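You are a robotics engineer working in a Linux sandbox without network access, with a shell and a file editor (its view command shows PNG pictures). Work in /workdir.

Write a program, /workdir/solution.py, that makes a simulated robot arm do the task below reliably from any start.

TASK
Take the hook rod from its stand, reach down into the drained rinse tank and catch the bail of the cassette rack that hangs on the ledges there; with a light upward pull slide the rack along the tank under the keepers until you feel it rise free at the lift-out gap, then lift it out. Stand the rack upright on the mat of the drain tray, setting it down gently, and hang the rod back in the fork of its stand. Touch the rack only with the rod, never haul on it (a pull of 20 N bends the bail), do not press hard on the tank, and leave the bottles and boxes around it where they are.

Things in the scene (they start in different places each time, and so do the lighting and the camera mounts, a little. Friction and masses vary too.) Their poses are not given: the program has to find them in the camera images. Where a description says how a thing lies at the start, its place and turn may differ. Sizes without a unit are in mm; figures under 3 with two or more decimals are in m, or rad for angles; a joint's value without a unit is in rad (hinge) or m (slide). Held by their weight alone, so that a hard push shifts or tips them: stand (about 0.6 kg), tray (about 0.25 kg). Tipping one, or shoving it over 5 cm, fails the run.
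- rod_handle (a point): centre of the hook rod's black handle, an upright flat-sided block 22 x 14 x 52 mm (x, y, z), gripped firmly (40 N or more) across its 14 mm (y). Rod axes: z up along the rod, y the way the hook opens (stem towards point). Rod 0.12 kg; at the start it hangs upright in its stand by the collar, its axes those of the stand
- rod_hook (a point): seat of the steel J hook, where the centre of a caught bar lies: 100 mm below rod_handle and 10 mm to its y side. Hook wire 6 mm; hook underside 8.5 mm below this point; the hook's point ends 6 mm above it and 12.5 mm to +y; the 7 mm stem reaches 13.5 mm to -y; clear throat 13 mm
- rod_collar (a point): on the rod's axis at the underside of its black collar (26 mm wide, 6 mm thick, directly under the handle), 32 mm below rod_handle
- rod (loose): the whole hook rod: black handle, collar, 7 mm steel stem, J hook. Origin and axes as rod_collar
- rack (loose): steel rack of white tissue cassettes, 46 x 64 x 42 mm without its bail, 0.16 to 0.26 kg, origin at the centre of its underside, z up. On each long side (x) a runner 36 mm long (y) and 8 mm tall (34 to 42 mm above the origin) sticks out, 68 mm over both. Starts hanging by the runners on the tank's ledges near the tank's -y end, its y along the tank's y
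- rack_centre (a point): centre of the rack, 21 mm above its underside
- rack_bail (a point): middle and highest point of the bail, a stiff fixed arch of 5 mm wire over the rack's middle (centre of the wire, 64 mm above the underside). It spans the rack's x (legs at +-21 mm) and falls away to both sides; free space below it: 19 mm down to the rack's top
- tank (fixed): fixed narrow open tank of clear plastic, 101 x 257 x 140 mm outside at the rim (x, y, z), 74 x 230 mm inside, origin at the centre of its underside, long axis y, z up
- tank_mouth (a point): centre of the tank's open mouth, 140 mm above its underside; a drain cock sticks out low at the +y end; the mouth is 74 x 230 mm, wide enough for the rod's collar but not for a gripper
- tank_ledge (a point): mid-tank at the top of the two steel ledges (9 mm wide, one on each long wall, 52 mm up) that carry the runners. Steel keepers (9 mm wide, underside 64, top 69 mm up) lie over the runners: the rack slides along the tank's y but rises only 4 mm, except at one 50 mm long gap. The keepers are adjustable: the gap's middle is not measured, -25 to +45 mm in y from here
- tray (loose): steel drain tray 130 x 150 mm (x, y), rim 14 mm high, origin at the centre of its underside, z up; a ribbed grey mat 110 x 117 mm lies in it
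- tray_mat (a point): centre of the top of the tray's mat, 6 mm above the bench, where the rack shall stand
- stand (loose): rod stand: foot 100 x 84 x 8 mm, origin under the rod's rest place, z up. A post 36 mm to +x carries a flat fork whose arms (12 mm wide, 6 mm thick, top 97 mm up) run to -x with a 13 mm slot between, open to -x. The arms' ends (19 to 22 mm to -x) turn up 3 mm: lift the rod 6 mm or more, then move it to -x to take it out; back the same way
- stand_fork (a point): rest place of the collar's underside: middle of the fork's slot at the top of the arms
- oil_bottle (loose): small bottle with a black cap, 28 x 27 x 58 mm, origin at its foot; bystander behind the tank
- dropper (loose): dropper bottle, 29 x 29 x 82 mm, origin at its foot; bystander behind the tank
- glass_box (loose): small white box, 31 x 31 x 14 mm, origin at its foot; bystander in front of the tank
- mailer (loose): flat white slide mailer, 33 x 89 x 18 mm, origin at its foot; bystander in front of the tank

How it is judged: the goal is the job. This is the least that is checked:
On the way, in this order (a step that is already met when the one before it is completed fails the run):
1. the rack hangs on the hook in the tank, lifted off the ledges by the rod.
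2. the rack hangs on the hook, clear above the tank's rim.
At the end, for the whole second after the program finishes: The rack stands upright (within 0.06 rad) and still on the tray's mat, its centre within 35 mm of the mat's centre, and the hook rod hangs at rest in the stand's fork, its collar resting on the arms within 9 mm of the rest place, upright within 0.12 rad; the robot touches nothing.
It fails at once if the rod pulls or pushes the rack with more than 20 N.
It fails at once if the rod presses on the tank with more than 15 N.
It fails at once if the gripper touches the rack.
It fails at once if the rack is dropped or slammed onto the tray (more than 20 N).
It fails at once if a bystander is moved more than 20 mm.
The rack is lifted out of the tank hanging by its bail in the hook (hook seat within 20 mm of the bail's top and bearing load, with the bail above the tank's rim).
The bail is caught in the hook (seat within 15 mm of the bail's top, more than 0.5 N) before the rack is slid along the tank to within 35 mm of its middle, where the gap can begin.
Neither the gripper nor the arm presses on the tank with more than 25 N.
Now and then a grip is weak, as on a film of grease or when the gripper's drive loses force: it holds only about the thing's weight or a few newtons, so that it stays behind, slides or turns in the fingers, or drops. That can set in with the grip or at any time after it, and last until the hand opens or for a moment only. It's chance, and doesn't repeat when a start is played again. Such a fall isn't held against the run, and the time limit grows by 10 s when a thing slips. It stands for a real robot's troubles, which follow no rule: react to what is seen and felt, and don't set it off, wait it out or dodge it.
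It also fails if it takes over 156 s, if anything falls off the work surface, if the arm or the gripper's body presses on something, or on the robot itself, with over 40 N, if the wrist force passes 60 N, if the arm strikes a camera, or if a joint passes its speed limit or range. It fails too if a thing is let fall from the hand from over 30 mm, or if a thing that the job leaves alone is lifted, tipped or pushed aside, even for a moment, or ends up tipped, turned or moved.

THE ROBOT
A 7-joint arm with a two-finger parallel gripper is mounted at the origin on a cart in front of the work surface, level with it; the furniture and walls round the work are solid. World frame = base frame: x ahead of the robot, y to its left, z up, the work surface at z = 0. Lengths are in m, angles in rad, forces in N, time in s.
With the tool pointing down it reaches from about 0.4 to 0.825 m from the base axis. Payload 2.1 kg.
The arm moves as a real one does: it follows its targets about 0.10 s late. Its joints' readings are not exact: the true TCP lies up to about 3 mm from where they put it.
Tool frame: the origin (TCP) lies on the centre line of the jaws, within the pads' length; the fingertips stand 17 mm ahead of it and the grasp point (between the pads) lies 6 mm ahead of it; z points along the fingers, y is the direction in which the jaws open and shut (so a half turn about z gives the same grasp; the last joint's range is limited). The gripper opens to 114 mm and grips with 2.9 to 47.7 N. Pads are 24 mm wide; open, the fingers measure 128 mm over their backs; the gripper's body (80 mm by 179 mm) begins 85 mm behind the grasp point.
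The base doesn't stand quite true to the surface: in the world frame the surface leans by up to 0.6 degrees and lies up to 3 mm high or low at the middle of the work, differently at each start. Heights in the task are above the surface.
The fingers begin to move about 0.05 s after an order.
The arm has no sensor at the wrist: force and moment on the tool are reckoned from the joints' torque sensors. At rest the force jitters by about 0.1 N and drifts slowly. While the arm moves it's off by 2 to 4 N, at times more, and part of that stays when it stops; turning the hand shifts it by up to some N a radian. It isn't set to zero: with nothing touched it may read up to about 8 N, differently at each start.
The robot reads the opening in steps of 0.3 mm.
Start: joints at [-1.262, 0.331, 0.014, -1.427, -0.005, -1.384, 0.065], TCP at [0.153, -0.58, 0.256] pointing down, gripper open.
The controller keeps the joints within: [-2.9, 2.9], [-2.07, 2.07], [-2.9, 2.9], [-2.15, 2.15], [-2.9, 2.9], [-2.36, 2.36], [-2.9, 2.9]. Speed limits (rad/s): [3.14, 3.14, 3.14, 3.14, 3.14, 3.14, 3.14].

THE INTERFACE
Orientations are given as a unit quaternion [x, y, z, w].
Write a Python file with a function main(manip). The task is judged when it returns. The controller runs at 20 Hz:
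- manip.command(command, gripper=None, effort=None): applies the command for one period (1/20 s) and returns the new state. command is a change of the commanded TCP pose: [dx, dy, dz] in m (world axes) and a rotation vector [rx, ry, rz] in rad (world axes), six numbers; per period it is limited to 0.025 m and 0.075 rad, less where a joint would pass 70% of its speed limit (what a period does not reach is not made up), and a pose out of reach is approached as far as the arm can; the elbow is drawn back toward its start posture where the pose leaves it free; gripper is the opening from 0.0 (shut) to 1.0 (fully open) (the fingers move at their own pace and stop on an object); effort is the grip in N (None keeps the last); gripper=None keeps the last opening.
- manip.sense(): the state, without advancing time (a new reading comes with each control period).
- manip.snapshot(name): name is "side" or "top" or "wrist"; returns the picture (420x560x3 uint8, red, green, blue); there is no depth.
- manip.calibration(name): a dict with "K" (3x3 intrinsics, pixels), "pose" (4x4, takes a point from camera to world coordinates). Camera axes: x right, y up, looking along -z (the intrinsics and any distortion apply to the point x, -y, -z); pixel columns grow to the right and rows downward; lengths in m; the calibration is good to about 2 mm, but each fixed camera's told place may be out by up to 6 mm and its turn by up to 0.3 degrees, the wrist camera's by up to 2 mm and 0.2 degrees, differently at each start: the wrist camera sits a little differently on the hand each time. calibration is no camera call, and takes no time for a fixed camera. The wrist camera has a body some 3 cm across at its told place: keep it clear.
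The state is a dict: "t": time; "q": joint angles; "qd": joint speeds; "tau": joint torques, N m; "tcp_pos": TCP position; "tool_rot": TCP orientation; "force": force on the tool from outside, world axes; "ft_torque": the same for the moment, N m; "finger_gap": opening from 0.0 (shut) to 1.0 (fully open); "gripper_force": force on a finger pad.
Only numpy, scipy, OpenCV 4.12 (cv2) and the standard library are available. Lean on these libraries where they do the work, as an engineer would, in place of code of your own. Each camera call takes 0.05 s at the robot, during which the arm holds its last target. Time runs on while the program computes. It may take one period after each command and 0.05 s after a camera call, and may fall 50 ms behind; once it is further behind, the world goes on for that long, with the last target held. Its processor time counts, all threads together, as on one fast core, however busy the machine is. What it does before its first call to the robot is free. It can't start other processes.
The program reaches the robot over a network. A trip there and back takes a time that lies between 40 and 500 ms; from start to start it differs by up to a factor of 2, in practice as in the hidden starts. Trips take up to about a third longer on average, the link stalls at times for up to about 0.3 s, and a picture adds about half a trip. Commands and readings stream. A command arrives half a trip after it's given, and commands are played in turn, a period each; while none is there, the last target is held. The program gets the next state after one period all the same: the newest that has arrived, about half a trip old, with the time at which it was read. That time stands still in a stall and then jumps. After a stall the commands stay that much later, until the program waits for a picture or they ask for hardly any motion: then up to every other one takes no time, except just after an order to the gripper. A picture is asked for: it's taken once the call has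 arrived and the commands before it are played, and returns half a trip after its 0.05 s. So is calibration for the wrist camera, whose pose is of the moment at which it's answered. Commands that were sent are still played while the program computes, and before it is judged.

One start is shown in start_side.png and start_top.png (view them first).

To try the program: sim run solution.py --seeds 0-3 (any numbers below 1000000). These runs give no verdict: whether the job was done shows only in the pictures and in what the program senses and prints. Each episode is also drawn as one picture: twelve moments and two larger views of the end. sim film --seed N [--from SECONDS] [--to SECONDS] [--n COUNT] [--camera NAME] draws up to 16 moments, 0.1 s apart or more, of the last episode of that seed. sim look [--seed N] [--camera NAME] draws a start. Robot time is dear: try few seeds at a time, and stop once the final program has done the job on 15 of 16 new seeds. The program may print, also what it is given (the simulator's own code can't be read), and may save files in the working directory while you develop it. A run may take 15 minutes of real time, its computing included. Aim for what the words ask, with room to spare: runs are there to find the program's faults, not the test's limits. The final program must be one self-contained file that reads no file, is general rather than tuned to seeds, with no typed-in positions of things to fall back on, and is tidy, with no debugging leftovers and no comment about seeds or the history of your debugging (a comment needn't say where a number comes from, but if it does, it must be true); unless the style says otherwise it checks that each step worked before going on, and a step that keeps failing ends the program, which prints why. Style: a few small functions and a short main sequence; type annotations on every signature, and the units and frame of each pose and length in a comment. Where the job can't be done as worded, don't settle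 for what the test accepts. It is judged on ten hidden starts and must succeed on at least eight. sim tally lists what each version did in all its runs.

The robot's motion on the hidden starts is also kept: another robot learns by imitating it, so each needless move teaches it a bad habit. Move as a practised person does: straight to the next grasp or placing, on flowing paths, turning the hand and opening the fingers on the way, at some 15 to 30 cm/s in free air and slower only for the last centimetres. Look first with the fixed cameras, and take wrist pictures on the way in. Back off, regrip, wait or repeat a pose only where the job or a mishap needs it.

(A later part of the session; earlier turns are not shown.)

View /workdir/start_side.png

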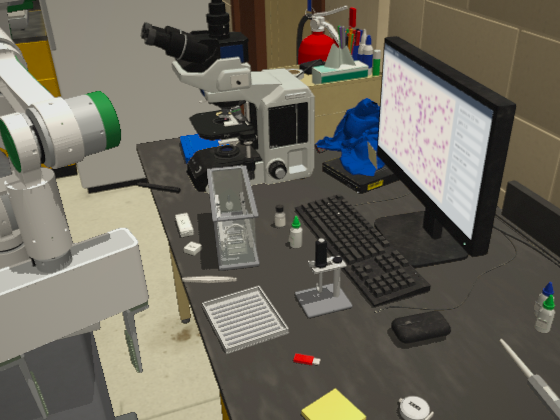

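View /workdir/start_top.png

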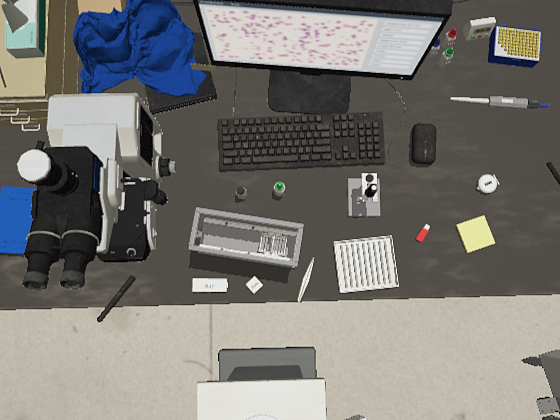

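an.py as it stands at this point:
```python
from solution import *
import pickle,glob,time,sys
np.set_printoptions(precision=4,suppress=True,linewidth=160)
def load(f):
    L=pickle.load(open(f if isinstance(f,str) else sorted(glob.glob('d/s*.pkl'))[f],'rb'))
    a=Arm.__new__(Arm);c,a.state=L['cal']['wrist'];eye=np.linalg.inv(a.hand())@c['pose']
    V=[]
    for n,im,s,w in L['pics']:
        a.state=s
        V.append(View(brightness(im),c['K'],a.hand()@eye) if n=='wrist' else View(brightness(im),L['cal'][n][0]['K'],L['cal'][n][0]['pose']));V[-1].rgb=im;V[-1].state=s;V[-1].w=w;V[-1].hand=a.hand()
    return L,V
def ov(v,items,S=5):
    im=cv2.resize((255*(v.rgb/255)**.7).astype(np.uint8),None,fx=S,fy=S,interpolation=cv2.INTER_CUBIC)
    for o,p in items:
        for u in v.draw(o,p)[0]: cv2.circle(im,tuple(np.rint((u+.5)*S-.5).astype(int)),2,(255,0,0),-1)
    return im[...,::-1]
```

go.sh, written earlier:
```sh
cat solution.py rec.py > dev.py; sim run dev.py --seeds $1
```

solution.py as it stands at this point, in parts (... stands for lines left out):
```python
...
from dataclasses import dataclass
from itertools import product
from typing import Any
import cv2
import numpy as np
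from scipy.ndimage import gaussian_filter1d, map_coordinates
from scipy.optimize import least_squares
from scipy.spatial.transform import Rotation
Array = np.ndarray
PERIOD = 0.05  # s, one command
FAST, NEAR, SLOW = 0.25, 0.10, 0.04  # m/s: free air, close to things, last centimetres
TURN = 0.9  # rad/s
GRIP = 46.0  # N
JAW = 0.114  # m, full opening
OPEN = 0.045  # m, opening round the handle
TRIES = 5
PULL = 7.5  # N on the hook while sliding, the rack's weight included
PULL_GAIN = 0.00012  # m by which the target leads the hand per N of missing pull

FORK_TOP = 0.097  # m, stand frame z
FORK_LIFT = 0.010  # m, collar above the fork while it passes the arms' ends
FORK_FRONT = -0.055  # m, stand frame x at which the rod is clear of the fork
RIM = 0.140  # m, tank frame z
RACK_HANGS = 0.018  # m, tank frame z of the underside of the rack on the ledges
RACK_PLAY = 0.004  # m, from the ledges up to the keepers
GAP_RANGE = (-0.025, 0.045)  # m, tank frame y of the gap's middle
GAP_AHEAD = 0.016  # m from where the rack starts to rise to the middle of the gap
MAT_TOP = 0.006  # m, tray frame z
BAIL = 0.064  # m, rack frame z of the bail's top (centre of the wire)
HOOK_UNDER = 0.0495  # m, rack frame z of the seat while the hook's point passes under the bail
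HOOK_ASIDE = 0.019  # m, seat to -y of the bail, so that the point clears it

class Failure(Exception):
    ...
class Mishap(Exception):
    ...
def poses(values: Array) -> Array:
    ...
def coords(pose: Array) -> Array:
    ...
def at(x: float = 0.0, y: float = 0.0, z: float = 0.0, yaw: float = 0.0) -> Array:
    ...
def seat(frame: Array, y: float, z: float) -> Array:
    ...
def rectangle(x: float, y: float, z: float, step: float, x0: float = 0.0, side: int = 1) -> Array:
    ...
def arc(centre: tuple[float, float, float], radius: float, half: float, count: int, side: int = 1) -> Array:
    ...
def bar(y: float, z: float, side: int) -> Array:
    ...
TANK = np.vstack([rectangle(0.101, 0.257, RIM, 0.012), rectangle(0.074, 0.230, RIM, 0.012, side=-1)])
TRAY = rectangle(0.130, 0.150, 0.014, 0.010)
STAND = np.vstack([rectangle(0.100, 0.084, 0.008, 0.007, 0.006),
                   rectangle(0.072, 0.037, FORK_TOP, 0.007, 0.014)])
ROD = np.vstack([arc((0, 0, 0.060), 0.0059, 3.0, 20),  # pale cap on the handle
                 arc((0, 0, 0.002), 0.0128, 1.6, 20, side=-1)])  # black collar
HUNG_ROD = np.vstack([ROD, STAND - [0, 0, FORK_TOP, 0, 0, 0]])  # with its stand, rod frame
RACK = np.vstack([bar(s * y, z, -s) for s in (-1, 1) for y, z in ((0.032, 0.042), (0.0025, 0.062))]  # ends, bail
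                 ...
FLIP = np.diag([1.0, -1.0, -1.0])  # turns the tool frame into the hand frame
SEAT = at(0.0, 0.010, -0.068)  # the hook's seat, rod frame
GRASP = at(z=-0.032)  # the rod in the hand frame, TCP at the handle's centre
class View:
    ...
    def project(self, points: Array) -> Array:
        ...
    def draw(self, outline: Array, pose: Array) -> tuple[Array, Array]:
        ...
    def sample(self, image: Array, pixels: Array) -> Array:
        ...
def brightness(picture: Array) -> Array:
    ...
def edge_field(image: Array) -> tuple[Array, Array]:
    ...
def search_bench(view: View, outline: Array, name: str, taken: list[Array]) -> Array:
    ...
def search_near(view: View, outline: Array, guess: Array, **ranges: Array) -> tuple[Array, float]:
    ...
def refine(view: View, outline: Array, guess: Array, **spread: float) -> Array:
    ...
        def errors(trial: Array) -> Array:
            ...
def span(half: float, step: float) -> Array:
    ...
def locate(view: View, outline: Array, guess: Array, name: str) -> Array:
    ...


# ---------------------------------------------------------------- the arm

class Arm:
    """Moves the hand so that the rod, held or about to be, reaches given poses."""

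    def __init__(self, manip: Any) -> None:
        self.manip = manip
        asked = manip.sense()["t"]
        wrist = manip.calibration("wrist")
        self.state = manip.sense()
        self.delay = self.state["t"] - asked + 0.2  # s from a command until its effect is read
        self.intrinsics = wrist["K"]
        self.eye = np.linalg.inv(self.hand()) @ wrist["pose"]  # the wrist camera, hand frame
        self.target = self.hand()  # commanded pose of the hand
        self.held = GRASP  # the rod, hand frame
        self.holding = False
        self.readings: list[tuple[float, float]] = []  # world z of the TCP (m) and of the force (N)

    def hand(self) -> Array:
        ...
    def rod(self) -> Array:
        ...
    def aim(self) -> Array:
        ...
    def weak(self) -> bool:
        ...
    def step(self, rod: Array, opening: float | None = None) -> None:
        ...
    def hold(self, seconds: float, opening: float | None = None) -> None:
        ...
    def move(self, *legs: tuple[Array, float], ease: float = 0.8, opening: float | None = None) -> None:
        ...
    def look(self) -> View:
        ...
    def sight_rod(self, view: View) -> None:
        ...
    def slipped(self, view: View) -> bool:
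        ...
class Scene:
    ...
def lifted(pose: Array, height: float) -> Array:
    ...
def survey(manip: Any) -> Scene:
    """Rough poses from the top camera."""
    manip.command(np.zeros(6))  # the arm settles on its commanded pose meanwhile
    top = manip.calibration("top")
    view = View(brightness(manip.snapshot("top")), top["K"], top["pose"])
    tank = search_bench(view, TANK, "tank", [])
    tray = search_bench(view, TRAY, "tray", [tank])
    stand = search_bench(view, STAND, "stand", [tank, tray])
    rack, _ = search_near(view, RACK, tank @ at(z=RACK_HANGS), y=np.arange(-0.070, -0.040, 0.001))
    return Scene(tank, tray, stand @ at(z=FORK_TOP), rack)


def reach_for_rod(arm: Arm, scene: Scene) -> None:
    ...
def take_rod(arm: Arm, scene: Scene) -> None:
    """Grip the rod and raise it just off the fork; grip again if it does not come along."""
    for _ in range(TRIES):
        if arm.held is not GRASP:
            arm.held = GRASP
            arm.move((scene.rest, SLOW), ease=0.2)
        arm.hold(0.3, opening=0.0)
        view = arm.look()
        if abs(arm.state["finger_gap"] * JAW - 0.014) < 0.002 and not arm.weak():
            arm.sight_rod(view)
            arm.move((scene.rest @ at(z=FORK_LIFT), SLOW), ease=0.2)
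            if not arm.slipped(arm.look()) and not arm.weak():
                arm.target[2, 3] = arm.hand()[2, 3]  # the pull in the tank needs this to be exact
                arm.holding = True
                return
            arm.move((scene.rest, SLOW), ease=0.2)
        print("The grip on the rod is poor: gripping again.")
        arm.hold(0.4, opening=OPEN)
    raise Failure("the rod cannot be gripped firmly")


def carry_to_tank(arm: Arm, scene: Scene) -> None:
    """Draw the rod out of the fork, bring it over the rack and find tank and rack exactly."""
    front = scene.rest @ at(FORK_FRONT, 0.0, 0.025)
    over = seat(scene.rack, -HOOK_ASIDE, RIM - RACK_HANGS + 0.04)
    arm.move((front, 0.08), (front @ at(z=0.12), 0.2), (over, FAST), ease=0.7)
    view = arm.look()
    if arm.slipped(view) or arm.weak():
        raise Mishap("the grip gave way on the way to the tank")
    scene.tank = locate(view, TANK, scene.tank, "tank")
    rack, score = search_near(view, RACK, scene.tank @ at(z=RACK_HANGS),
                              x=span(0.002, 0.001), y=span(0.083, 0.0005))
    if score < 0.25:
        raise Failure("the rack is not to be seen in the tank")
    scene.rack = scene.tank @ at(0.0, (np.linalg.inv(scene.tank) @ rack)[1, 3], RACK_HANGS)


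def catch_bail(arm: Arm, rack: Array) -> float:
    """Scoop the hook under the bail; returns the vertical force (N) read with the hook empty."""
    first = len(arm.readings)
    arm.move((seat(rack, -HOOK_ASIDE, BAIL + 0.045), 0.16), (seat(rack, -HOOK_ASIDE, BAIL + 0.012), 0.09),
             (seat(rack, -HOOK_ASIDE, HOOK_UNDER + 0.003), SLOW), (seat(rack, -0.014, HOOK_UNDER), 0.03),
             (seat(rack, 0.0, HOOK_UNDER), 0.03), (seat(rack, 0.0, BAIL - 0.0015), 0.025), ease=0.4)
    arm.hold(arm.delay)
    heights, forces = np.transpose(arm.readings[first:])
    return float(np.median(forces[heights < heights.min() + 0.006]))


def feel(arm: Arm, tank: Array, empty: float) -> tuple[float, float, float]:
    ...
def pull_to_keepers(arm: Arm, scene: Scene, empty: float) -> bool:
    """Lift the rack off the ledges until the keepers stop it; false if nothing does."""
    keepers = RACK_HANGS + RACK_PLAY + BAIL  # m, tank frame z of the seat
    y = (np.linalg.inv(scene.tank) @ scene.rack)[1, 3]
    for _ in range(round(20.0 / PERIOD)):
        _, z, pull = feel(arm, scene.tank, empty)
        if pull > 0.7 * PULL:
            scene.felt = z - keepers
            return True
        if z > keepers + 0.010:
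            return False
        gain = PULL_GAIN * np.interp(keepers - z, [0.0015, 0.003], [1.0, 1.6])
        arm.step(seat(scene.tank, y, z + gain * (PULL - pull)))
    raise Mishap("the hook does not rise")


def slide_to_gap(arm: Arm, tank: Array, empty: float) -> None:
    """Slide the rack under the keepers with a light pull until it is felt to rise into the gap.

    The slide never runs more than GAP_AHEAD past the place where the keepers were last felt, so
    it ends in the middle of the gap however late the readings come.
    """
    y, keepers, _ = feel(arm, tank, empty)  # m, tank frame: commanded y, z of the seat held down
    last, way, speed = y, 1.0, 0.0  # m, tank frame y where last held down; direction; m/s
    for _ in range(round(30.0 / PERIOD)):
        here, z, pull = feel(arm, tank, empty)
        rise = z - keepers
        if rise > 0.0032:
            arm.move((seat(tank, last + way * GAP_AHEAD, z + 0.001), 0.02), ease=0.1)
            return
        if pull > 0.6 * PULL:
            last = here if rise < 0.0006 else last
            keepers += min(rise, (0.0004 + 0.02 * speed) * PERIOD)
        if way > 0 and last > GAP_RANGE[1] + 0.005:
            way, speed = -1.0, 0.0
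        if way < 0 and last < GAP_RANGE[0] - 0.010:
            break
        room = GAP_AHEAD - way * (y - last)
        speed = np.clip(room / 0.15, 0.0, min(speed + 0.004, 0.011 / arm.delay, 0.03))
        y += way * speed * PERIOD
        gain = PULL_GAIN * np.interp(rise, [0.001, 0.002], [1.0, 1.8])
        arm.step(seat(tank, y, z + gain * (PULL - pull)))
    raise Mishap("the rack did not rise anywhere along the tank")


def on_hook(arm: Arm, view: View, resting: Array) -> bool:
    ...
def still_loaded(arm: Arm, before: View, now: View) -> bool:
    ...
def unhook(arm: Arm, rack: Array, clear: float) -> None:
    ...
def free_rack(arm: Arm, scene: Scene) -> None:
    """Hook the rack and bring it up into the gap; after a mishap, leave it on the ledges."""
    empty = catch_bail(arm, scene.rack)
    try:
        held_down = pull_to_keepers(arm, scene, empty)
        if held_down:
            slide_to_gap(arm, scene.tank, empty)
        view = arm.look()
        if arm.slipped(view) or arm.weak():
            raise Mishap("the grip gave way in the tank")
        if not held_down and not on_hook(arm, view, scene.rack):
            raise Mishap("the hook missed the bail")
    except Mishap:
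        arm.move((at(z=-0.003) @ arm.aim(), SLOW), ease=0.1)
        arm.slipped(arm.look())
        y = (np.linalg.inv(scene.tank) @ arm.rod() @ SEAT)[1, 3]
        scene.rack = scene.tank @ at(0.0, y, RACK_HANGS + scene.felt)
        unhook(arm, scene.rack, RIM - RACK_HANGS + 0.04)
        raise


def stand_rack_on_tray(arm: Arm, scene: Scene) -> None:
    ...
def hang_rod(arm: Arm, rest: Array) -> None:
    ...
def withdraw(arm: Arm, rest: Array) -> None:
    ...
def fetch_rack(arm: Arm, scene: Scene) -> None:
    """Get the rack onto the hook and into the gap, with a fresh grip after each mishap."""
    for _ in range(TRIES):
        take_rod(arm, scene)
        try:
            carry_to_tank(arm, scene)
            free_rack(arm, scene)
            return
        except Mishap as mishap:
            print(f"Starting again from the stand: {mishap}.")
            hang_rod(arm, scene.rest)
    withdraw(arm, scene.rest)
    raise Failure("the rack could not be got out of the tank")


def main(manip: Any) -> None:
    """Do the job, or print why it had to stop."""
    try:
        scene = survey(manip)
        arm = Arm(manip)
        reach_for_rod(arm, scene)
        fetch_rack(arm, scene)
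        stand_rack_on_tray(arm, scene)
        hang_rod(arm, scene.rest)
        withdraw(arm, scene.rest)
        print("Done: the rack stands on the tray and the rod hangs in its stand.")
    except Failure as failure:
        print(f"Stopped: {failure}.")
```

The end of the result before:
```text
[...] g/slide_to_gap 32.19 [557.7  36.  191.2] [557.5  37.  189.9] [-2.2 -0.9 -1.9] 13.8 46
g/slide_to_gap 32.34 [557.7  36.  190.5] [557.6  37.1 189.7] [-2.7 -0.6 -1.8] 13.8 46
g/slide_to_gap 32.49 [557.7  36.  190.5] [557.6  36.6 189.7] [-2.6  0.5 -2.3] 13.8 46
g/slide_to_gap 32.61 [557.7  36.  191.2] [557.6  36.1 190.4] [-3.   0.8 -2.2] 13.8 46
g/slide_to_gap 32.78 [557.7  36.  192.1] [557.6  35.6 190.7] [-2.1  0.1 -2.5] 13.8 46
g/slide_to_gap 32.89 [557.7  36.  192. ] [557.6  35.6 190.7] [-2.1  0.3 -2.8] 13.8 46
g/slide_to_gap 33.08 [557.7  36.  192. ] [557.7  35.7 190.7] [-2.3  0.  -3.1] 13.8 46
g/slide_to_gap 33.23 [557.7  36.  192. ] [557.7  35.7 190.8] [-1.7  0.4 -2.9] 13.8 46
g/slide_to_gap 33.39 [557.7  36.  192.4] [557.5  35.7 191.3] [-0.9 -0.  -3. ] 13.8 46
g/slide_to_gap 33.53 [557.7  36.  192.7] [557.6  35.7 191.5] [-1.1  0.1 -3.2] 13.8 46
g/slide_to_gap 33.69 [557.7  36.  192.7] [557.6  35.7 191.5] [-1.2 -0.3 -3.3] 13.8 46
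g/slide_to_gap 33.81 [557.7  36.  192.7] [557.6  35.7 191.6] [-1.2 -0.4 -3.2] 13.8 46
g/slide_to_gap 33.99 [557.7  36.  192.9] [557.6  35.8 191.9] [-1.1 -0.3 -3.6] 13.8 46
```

```bash
cd /workdir; python3 - <<'E'
s=open('solution.py').read()
def R(a,b):
    global s
    assert a in s,a
    s=s.replace(a,b)
R('''    manip.command(np.zeros(6))  # the arm settles on its commanded pose meanwhile
''','')
R('''        scene = survey(manip)
        arm = Arm(manip)
''','''        woken = manip.command(np.array([0.0, 0.0, 0.0002, 0.0, 0.0, 0.0]))["t"]
        scene = survey(manip)
        arm = Arm(manip, woken)
''')
R('''    def __init__(self, manip: Any) -> None:
        self.manip = manip
''','''    def __init__(self, manip: Any, woken: float) -> None:
        """woken is the time (s) of a first tiny command, after which the arm settles on its target.

        Commands are only changes of that target, so it has to be read off the settled arm.
        """
        self.manip = manip
        while manip.sense()["t"] < woken + 1.2:
            manip.command(np.zeros(6))
''')
R('''                arm.target[2, 3] = arm.hand()[2, 3]  # the pull in the tank needs this to be exact
''','')
R("PULL = 7.5 ","PULL = 7.0 ")
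R("RACK_PLAY = 0.004  # m, from the ledges up to the keepers\n","KEEPERS = 0.086  # m, tank frame z of the seat when the keepers hold the rack down\n")
R('''    keepers = RACK_HANGS + RACK_PLAY + BAIL  # m, tank frame z of the seat
''','')
R('''        if pull > 0.7 * PULL:
            scene.felt = z - keepers
            return True
        if z > keepers + 0.010:
            return False
        gain = PULL_GAIN * np.interp(keepers - z, [0.0015, 0.003], [1.0, 1.6])
        arm.step(seat(scene.tank, y, z + gain * (PULL - pull)))''','''        if pull > 0.9 * PULL:
            scene.felt = z - KEEPERS
            return True
        if z > KEEPERS + 0.008:
            return False
        arm.step(seat(scene.tank, y, z + np.interp(KEEPERS - z, [0.001, 0.0025], [0.0005, 0.0011])))''')
R("BAIL - 0.0015), 0.025)","BAIL - 0.0005), 0.025)")
R("if rise > 0.0032:","if rise > 0.003 and z > KEEPERS + 0.002:")
R('''        if pull > 0.6 * PULL:
            last = here if rise < 0.0006 else last
            keepers += min(rise, (0.0004 + 0.02 * speed) * PERIOD)
''','''        if pull > 0.9 * PULL or (pull > 0.65 * PULL and rise < 0.0002):
            last, keepers = here, z if pull > 0.9 * PULL else keepers + min(rise, 0.02 * speed * PERIOD)
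''')
R("[0.001, 0.002], [1.0, 1.8]","[0.001, 0.002], [1.0, 2.2]")
open('solution.py','w').write(s)
E
sed -i 's/-.58,.2555\]/-.5802,.2557]/' plot.py show.py; sh go.sh 9-12 | grep -v drawn; python3 plot.py 4
```

View /workdir/pics/p.png

```text
seed 9: ran (57.99 s, 0.57 s of it while the program computed)
  peaks (forces smoothed over 0.04 s; joint_speed as a share of its limit): {'wrist_N': 9.38, 'joint_speed': 0.2}
  printed:
    The grip on the rod is poor: gripping again.
    Done: the rack stands on the tray and the rod hangs in its stand.
    surv:0.27 y=-57.0 loca:0.63 [ 407.1 -273.9   95.3  154.3] sigh:0.56 slip:0.58 slip:0.63 d-4.9 SLIP [ -1.5   0.   -4.9   0.  -30.8   0. ] sigh:0.66 slip:0.68 d-1.9 slip:0.61 d-1.3 loca:0.60 [564.9  48.7  -4.8 395.4] carr:0.42 y=-58.0 keepers True felt 1.2 empty -3.4 delay 0.73 gap at 36.8 slip:0.63 d-1.5 slip:0.64 d-1.6 loca:0.75 [ 580.1 -306.4   -0.5  179.4] slip:0.64 d-1.7 slip:0.70 d-1.9 with:0.82
    weak [] [] 0
    /workdir/d/s1799215575.45_32817_5073.pkl
seed 10: ran (41.94 s, 0.52 s of it while the program computed)
  peaks (forces smoothed over 0.04 s; joint_speed as a share of its limit): {'wrist_N': 8.7, 'joint_speed': 0.21}
  printed:
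    The grip on the rod is poor: gripping again.
    Done: the rack stands on the tray and the rod hangs in its stand.
    surv:0.28 y=-52.0 loca:0.66 [ 597.1 -309.7   93.9  251.7] sigh:0.77 slip:0.73 d0.8 slip:0.75 d1.1 loca:0.44 [520.   84.5  -0.1 135.7] carr:0.43 y=-52.5 keepers True felt -1.1 empty 0.7 delay 0.56 gap at -23.8 slip:0.71 d0.9 slip:0.72 d1.1 loca:0.76 [ 439.2 -285.6    1.9  267.5] slip:0.69 d1.0 slip:0.75 d1.1 with:0.82
    weak [8.1, 8.2, 8.2] [8.4] 7
    /workdir/d/s1799215555.66_34334_6014.pkl
seed 11: ran (48.2 s, 0.53 s of it while the program computed)
  peaks (forces smoothed over 0.04 s; joint_speed as a share of its limit): {'wrist_N': 9.07, 'joint_speed': 0.16}
  printed:
    Done: the rack stands on the tray and the rod hangs in its stand.
    surv:0.38 y=-56.0 loca:0.71 [ 601.9 -309.7   94.7   39.1] sigh:0.73 slip:0.74 d-0.6 slip:0.63 d-0.6 loca:0.35 [522.3  75.1  -7.7 123.1] carr:0.57 y=-56.5 keepers True felt 3.3 empty -2.0 delay 0.56 gap at 36.3 slip:0.66 d-0.5 slip:0.61 d-0.6 loca:0.83 [ 435.2 -292.1   -2.3  179.8] slip:0.63 d-0.6 slip:0.70 d-0.6 with:0.88
    weak [] [] 0
    /workdir/d/s1799215567.37_31653_4792.pkl
seed 12: ran (53.69 s, 0.51 s of it while the program computed)
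  peaks (forces smoothed over 0.04 s; joint_speed as a share of its limit): {'wrist_N': 10.3, 'joint_speed': 0.19}
  printed:
    Done: the rack stands on the tray and the rod hangs in its stand.
    surv:0.34 y=-54.0 loca:0.73 [ 424.5 -224.9   98.8 -178. ] sigh:0.77 slip:0.75 d-0.8 slip:0.70 d-0.4 loca:0.56 [517.   25.6  -2.5   1.3] carr:0.47 y=-54.0 keepers True felt 3.5 empty -0.9 delay 0.77 gap at -11.8 slip:0.70 d-0.3 slip:0.69 d-0.4 loca:0.77 [ 600.4 -221.2    2.9  -21.8] slip:0.69 d-0.7 slip:0.71 d-0.8 with:0.88
    weak [] [] 0
    /workdir/d/s1799215563.88_31626_5192.pkl
4 run
['d/s1799215555.66_34334_6014.pkl', 'd/s1799215563.88_31626_5192.pkl', 'd/s1799215567.37_31653_4792.pkl', 'd/s1799215575.45_32817_5073.pkl']
```

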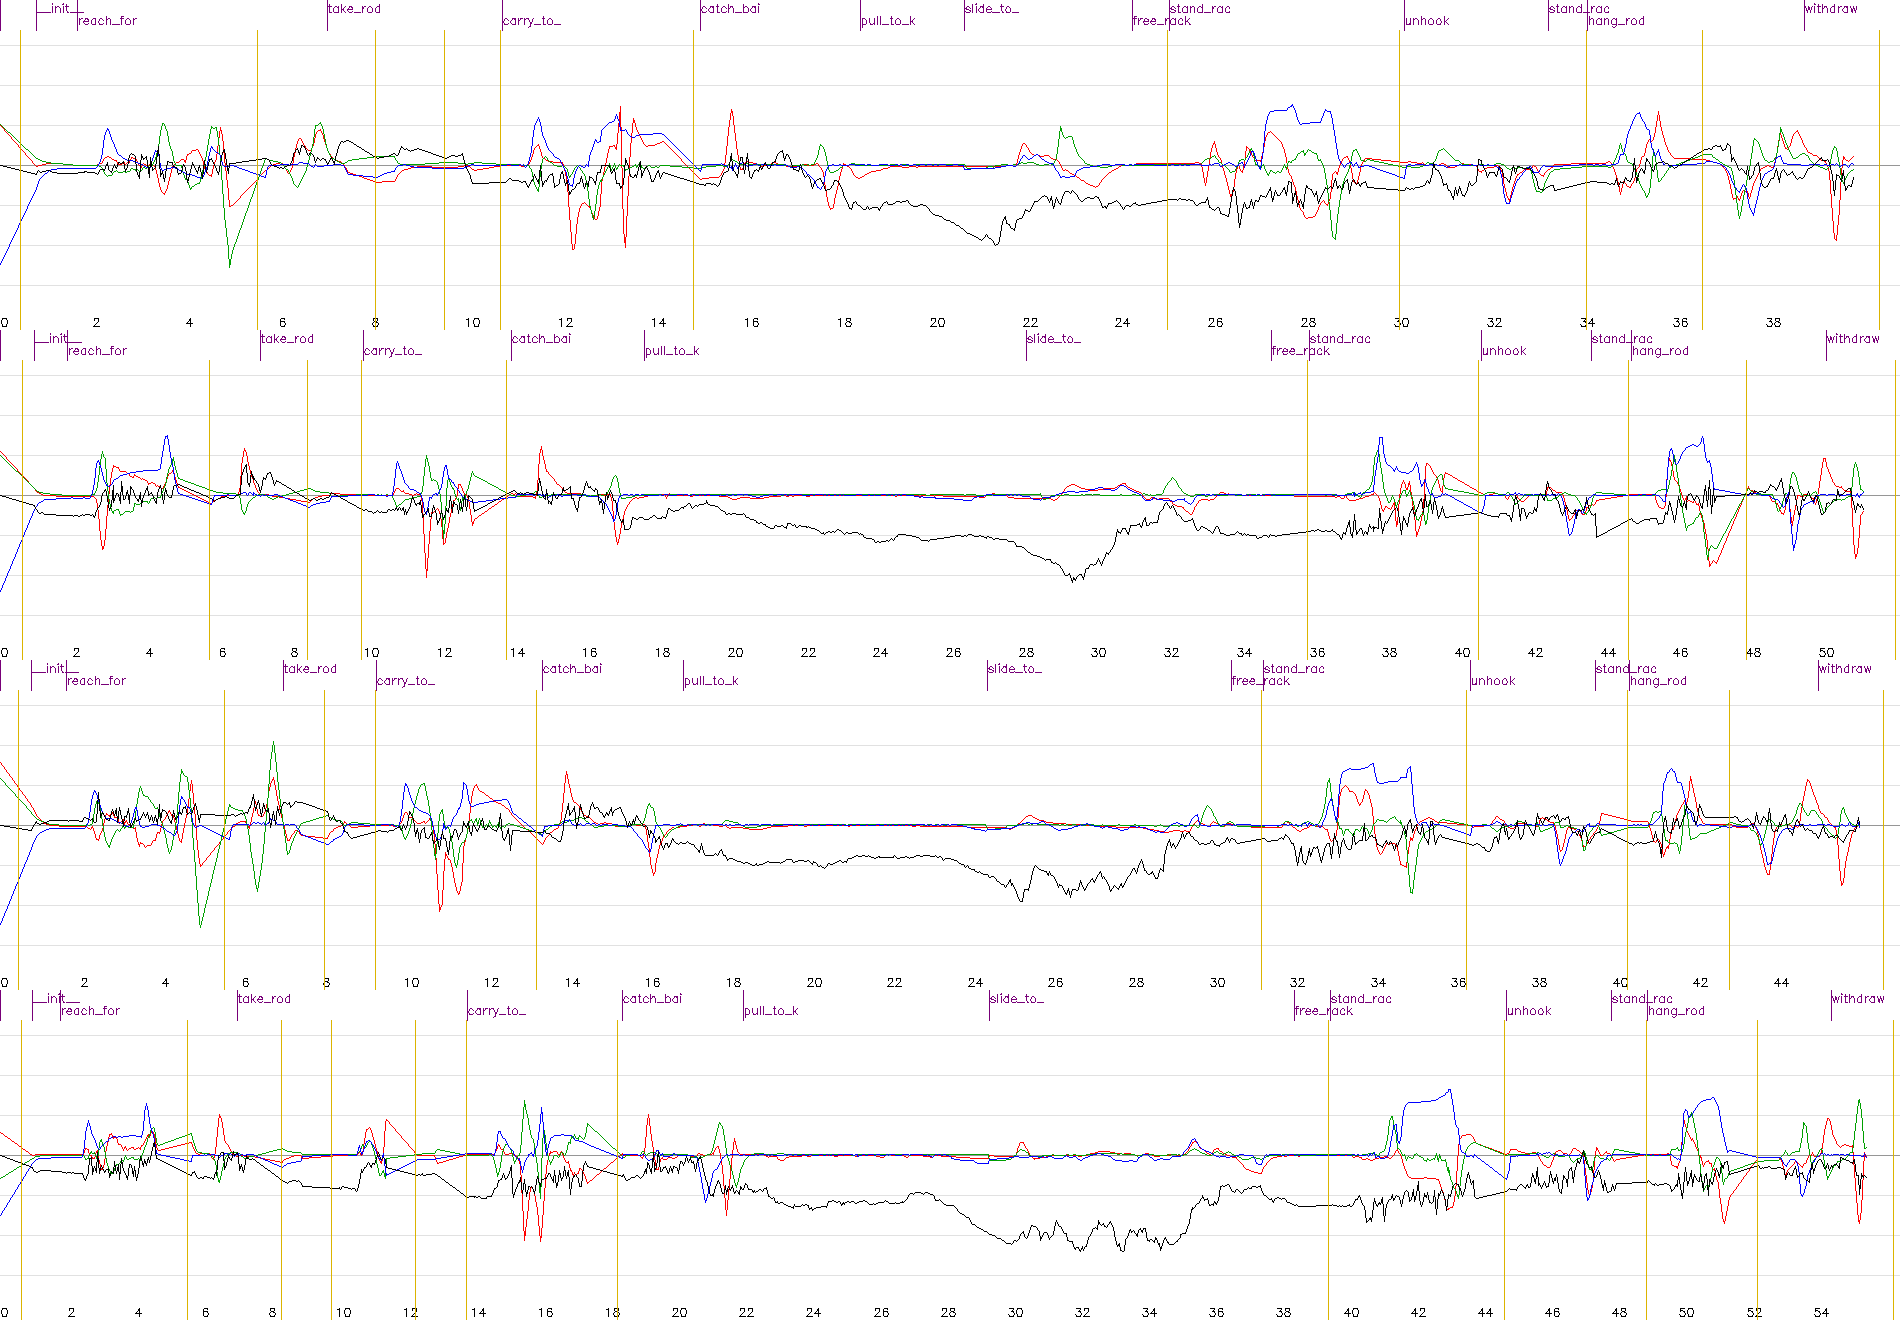

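```bash
cd /workdir; cat > t11.py <<'E'
from an import *
L,V=load('d/s1799215575.45_32817_5073.pkl')
a=Arm.__new__(Arm);a.held=GRASP;a.state=V[2].state;a.sight_rod(V[2]);ims=[]
for i in (2,3,4,5,6,8):
    v=V[i];v.camera=v.hand@a.eye;ims.append(ov(v,[(ROD,v.hand@GRASP)],7)[1500:2250,2020:2320])
L,V=load('d/s1799215567.37_31653_4792.pkl')
v=V[4];t=locate(v,TANK,search_bench(V[0],TANK,'',[]),'')
cv2.imwrite('pics/m2.png',np.vstack([np.hstack(ims),ov(v,[(TANK,t)],5)[650:1350,100:1900]]))
E
python3 t11.py
```

View /workdir/pics/m2.png

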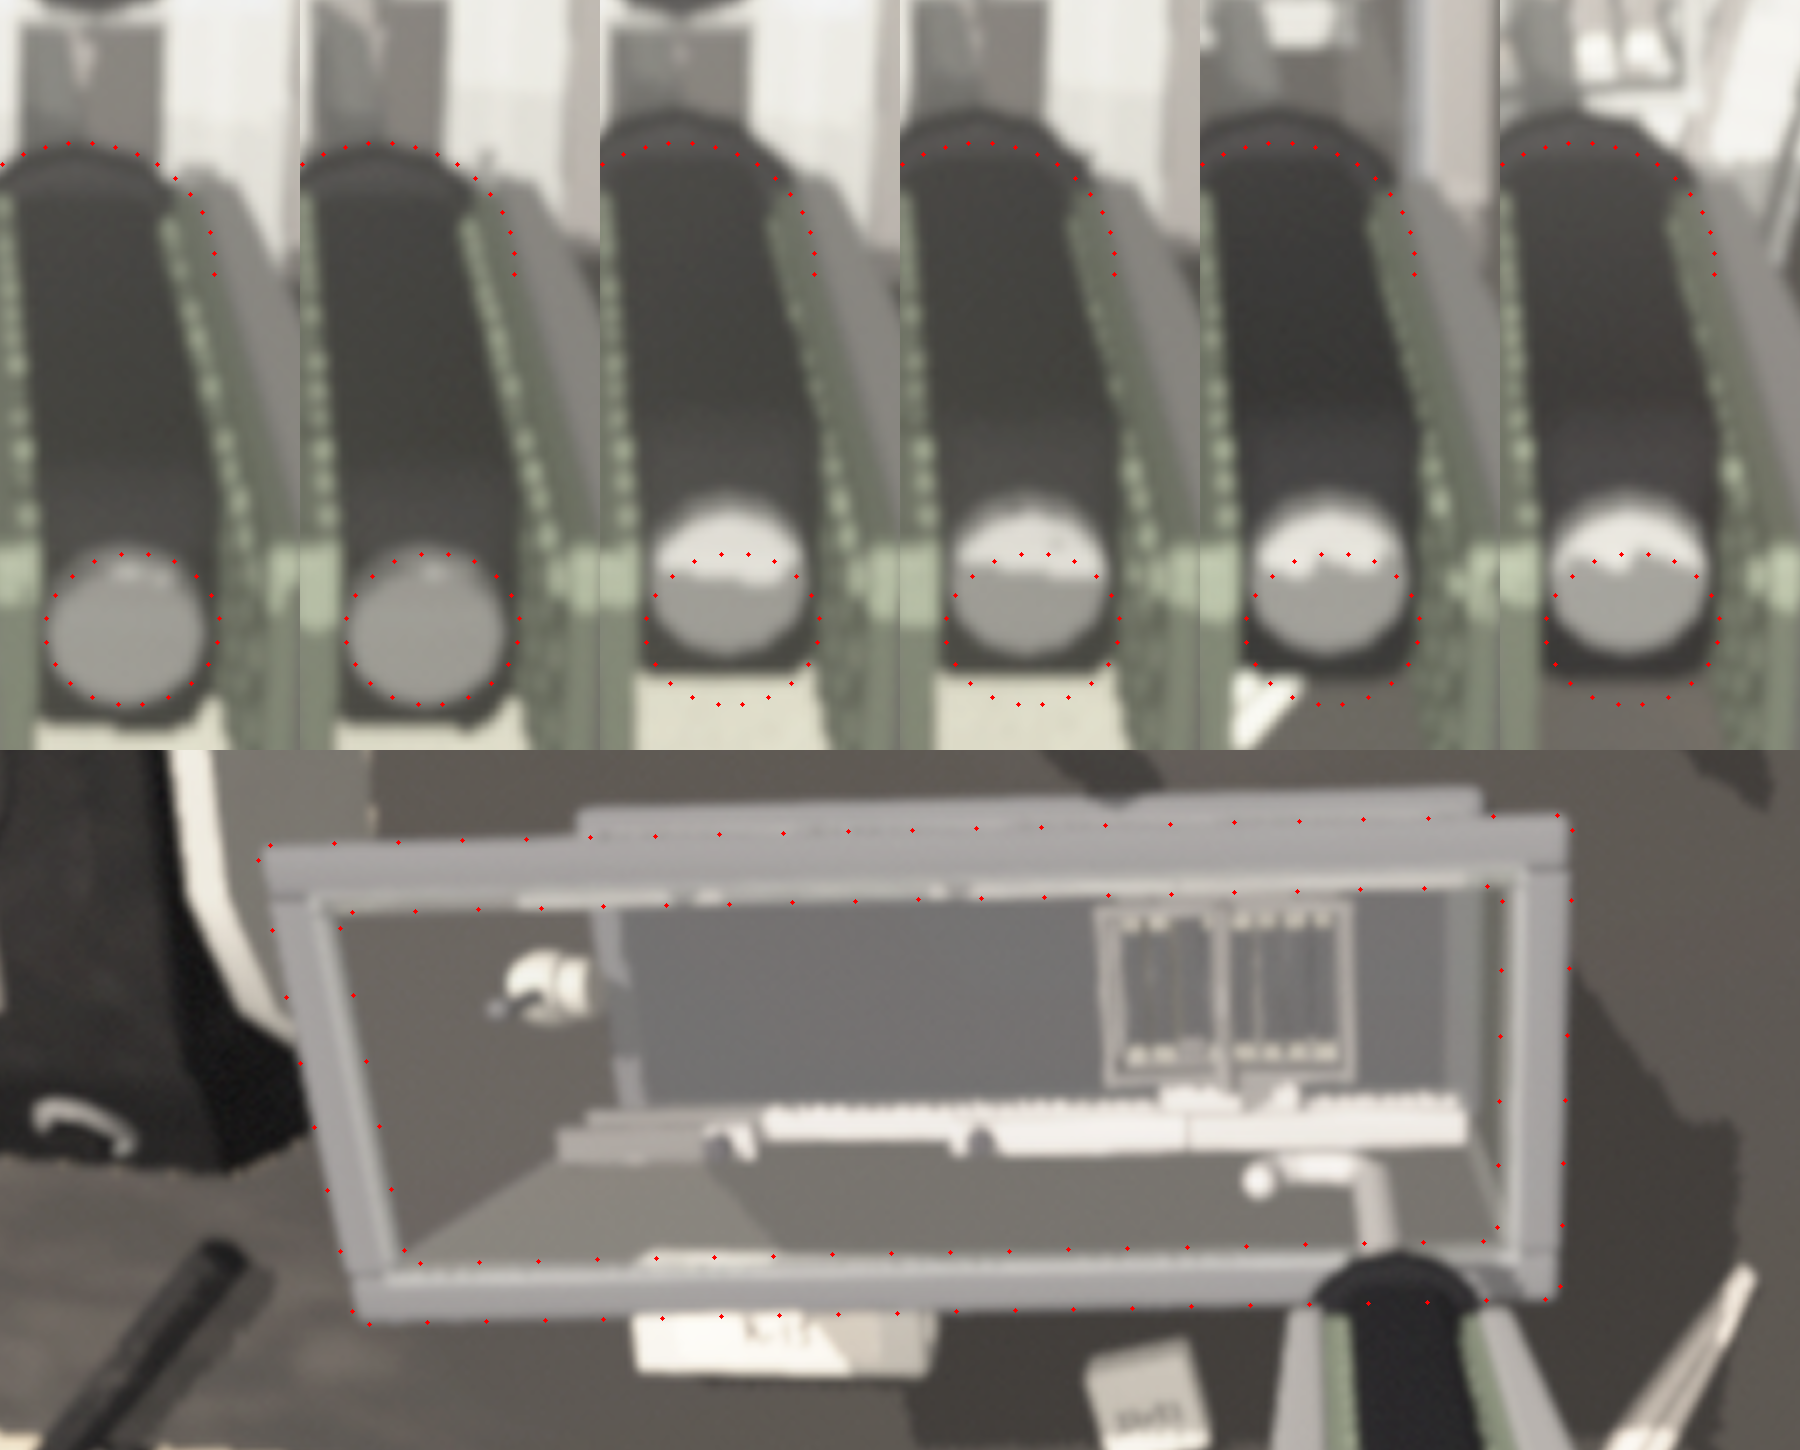

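```bash
cd /workdir; cat > t12.py <<'E'
from an import *
CAP=arc((0,0,.06),.0059,3.0,20)
def COL(h,n=14): return arc((0,0,.002),.0128,h,n,side=-1)
res=[]
for f in sorted(glob.glob('d/s*.pkl'))[4:]:
    L,V=load(f)
    it=[i for i,v in enumerate(V) if 'carry_to_tank' in v.w][-1];v=V[it];g=V[it-2]
    cs=[c[2] for c in L['cmd'] if 'slide_to_gap' in c[3]][:45];k=np.argmin([c['force'][2] for c in cs]);K=cs[k]['tcp_pos'][2]-.186
    t0=search_bench(V[0],TANK,'',[]);t=locate(v,TANK,t0,'')
    o=[(t[2,3]-K)*1e3]
    for M,sp in ((ROD,.01),(np.vstack([CAP,COL(.8)]),.01),(np.vstack([CAP,COL(.8)]),.002),(CAP,.01)):
        p=search_near(g,M,g.hand@GRASP,x=span(.008,.001),y=span(.004,.001))[0];p=refine(g,M,p,x=.004,y=.004,z=sp);o.append((np.linalg.inv(g.hand@GRASP)@p)[2,3]*1e3)
        if sp==.002: held=np.linalg.inv(g.hand)@p
    # close-up of the stand
    st=search_near(g,HUNG_ROD,g.hand@held,x=span(.005,.001),y=span(.005,.001))[0];st=refine(g,HUNG_ROD[40:],st,x=.005,y=.005,z=.005,yaw=.03);o.append((np.linalg.inv(g.hand@GRASP)@st)[2,3]*1e3)
    res.append(o)
    m=[]
    for w in V[it-2:-1]:
        m.append([(np.linalg.inv(w.hand@held)@refine(w,M,w.hand@held,x=.003))[0,3]*1e3 for M in (CAP,COL(.8))])
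    m=np.array(m)-m[0]
    print(f[-15:],np.round(o,1),'cap',m[1:,0].round(1),'col',m[1:,1].round(1))
res=np.array(res);print(res[:,0].mean(),res[:,0].std())
for k in range(1,6): d=res[:,0]-res[:,k];print(k,d.mean().round(2),d.std().round(2),np.corrcoef(res[:,0],res[:,k])[0,1].round(2))
E
python3 t12.py
```

```text
_33187_6143.pkl [-1.1  1.8  1.6  1.4 -1.8 -2.5] cap [ 0.  -0.  -0.1 -0.  -0.  -0.   0.3] col [ 0.   0.1  0.1  0.1 -0.  -0.7 -1.5]
_35598_4863.pkl [2.7 3.2 3.  2.8 2.1 1.7] cap [-0.  0. -0. -0. -0. -0.] col [ 0.2 -0.  -0.   0.   0.   0.1]
_32818_6680.pkl [ 2.8  2.6  2.5  2.4 -0.2 -1.2] cap [ 0.   0.  -0.   0.1  0.1  0. ] col [-0.   0.2  0.   0.2  0.  -0.1]
_35480_4873.pkl [ 4.5  4.   4.1  4.  -4.6  0.9] cap [ 0.  -0.5 -0.5 -0.4 -0.3 -0.5 -0.2 -0.3 -0.2] col [ 0.  -0.  -0.1  0.   0.   0.1  0.  -0.   0.1]
_32129_6322.pkl [  1.5   2.9   2.2   2.1 -10.4  -3.2] cap [0.  0.1 0.1 0.1 0.1 0.1] col [ 0.   0.1 -0.1 -0.1  0.4 -0.1]
_32482_4338.pkl [ 1.5 -2.8 -2.7 -2.6 -2.8 -4.6] cap [ 0.  0. -0.  0.  0.  0.] col [ 0.1  0.1 -0.1  0.1 -0.1  0.1]
_33897_7221.pkl [ 1.   0.3  0.1  0.2 -8.3 -2.7] cap [ 0.  -0.4 -0.3 -0.2 -0.2 -0.5] col [ 0.1  0.1 -0.1  0.1  0.3 -0.2]
_33921_5178.pkl [ 0.9  1.3  1.4  1.2 -1.9 -3.9] cap [-0.  -0.1 -0.1 -0.  -0.  -0.1] col [ 0.1  0.2 -0.   0.  -0.1  0.1]
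_34334_6014.pkl [ 2.2  1.3  1.2  1.   1.  -0.3] cap [ 0. -0. -0. -0. -0. -0.] col [ 0.   0.1  0.1 -0.1  0.1  0. ]
_31626_5192.pkl [-0.5  3.4  3.3  3.2 -5.6 -4.1] cap [ 0.   0.  -0.   0.1  0.1 -0. ] col [-0.   0.1 -0.  -0.  -0.2 -0.1]
_31653_4792.pkl [-1.1  2.2  2.2  2.  -5.9 -2. ] cap [0.1 0.1 0.1 0.1 0.1 0. ] col [ 0. -0. -0. -0.  0. -0.]
_32817_5073.pkl [ 2.   3.2  3.   2.8 -9.8 -2.6] cap [-0.   0.2  0.1  0.2  0.2 -0. ] col [ 0.1  0.2 -0.1 -0.1 -0.  -0.2]
1.3613954057653272 1.5981997195897075
1 -0.59 2.13 0.2
2 -0.46 2.06 0.22
3 -0.36 2.0 0.23
4 5.37 3.98 0.18
5 3.4 1.58 0.61
```

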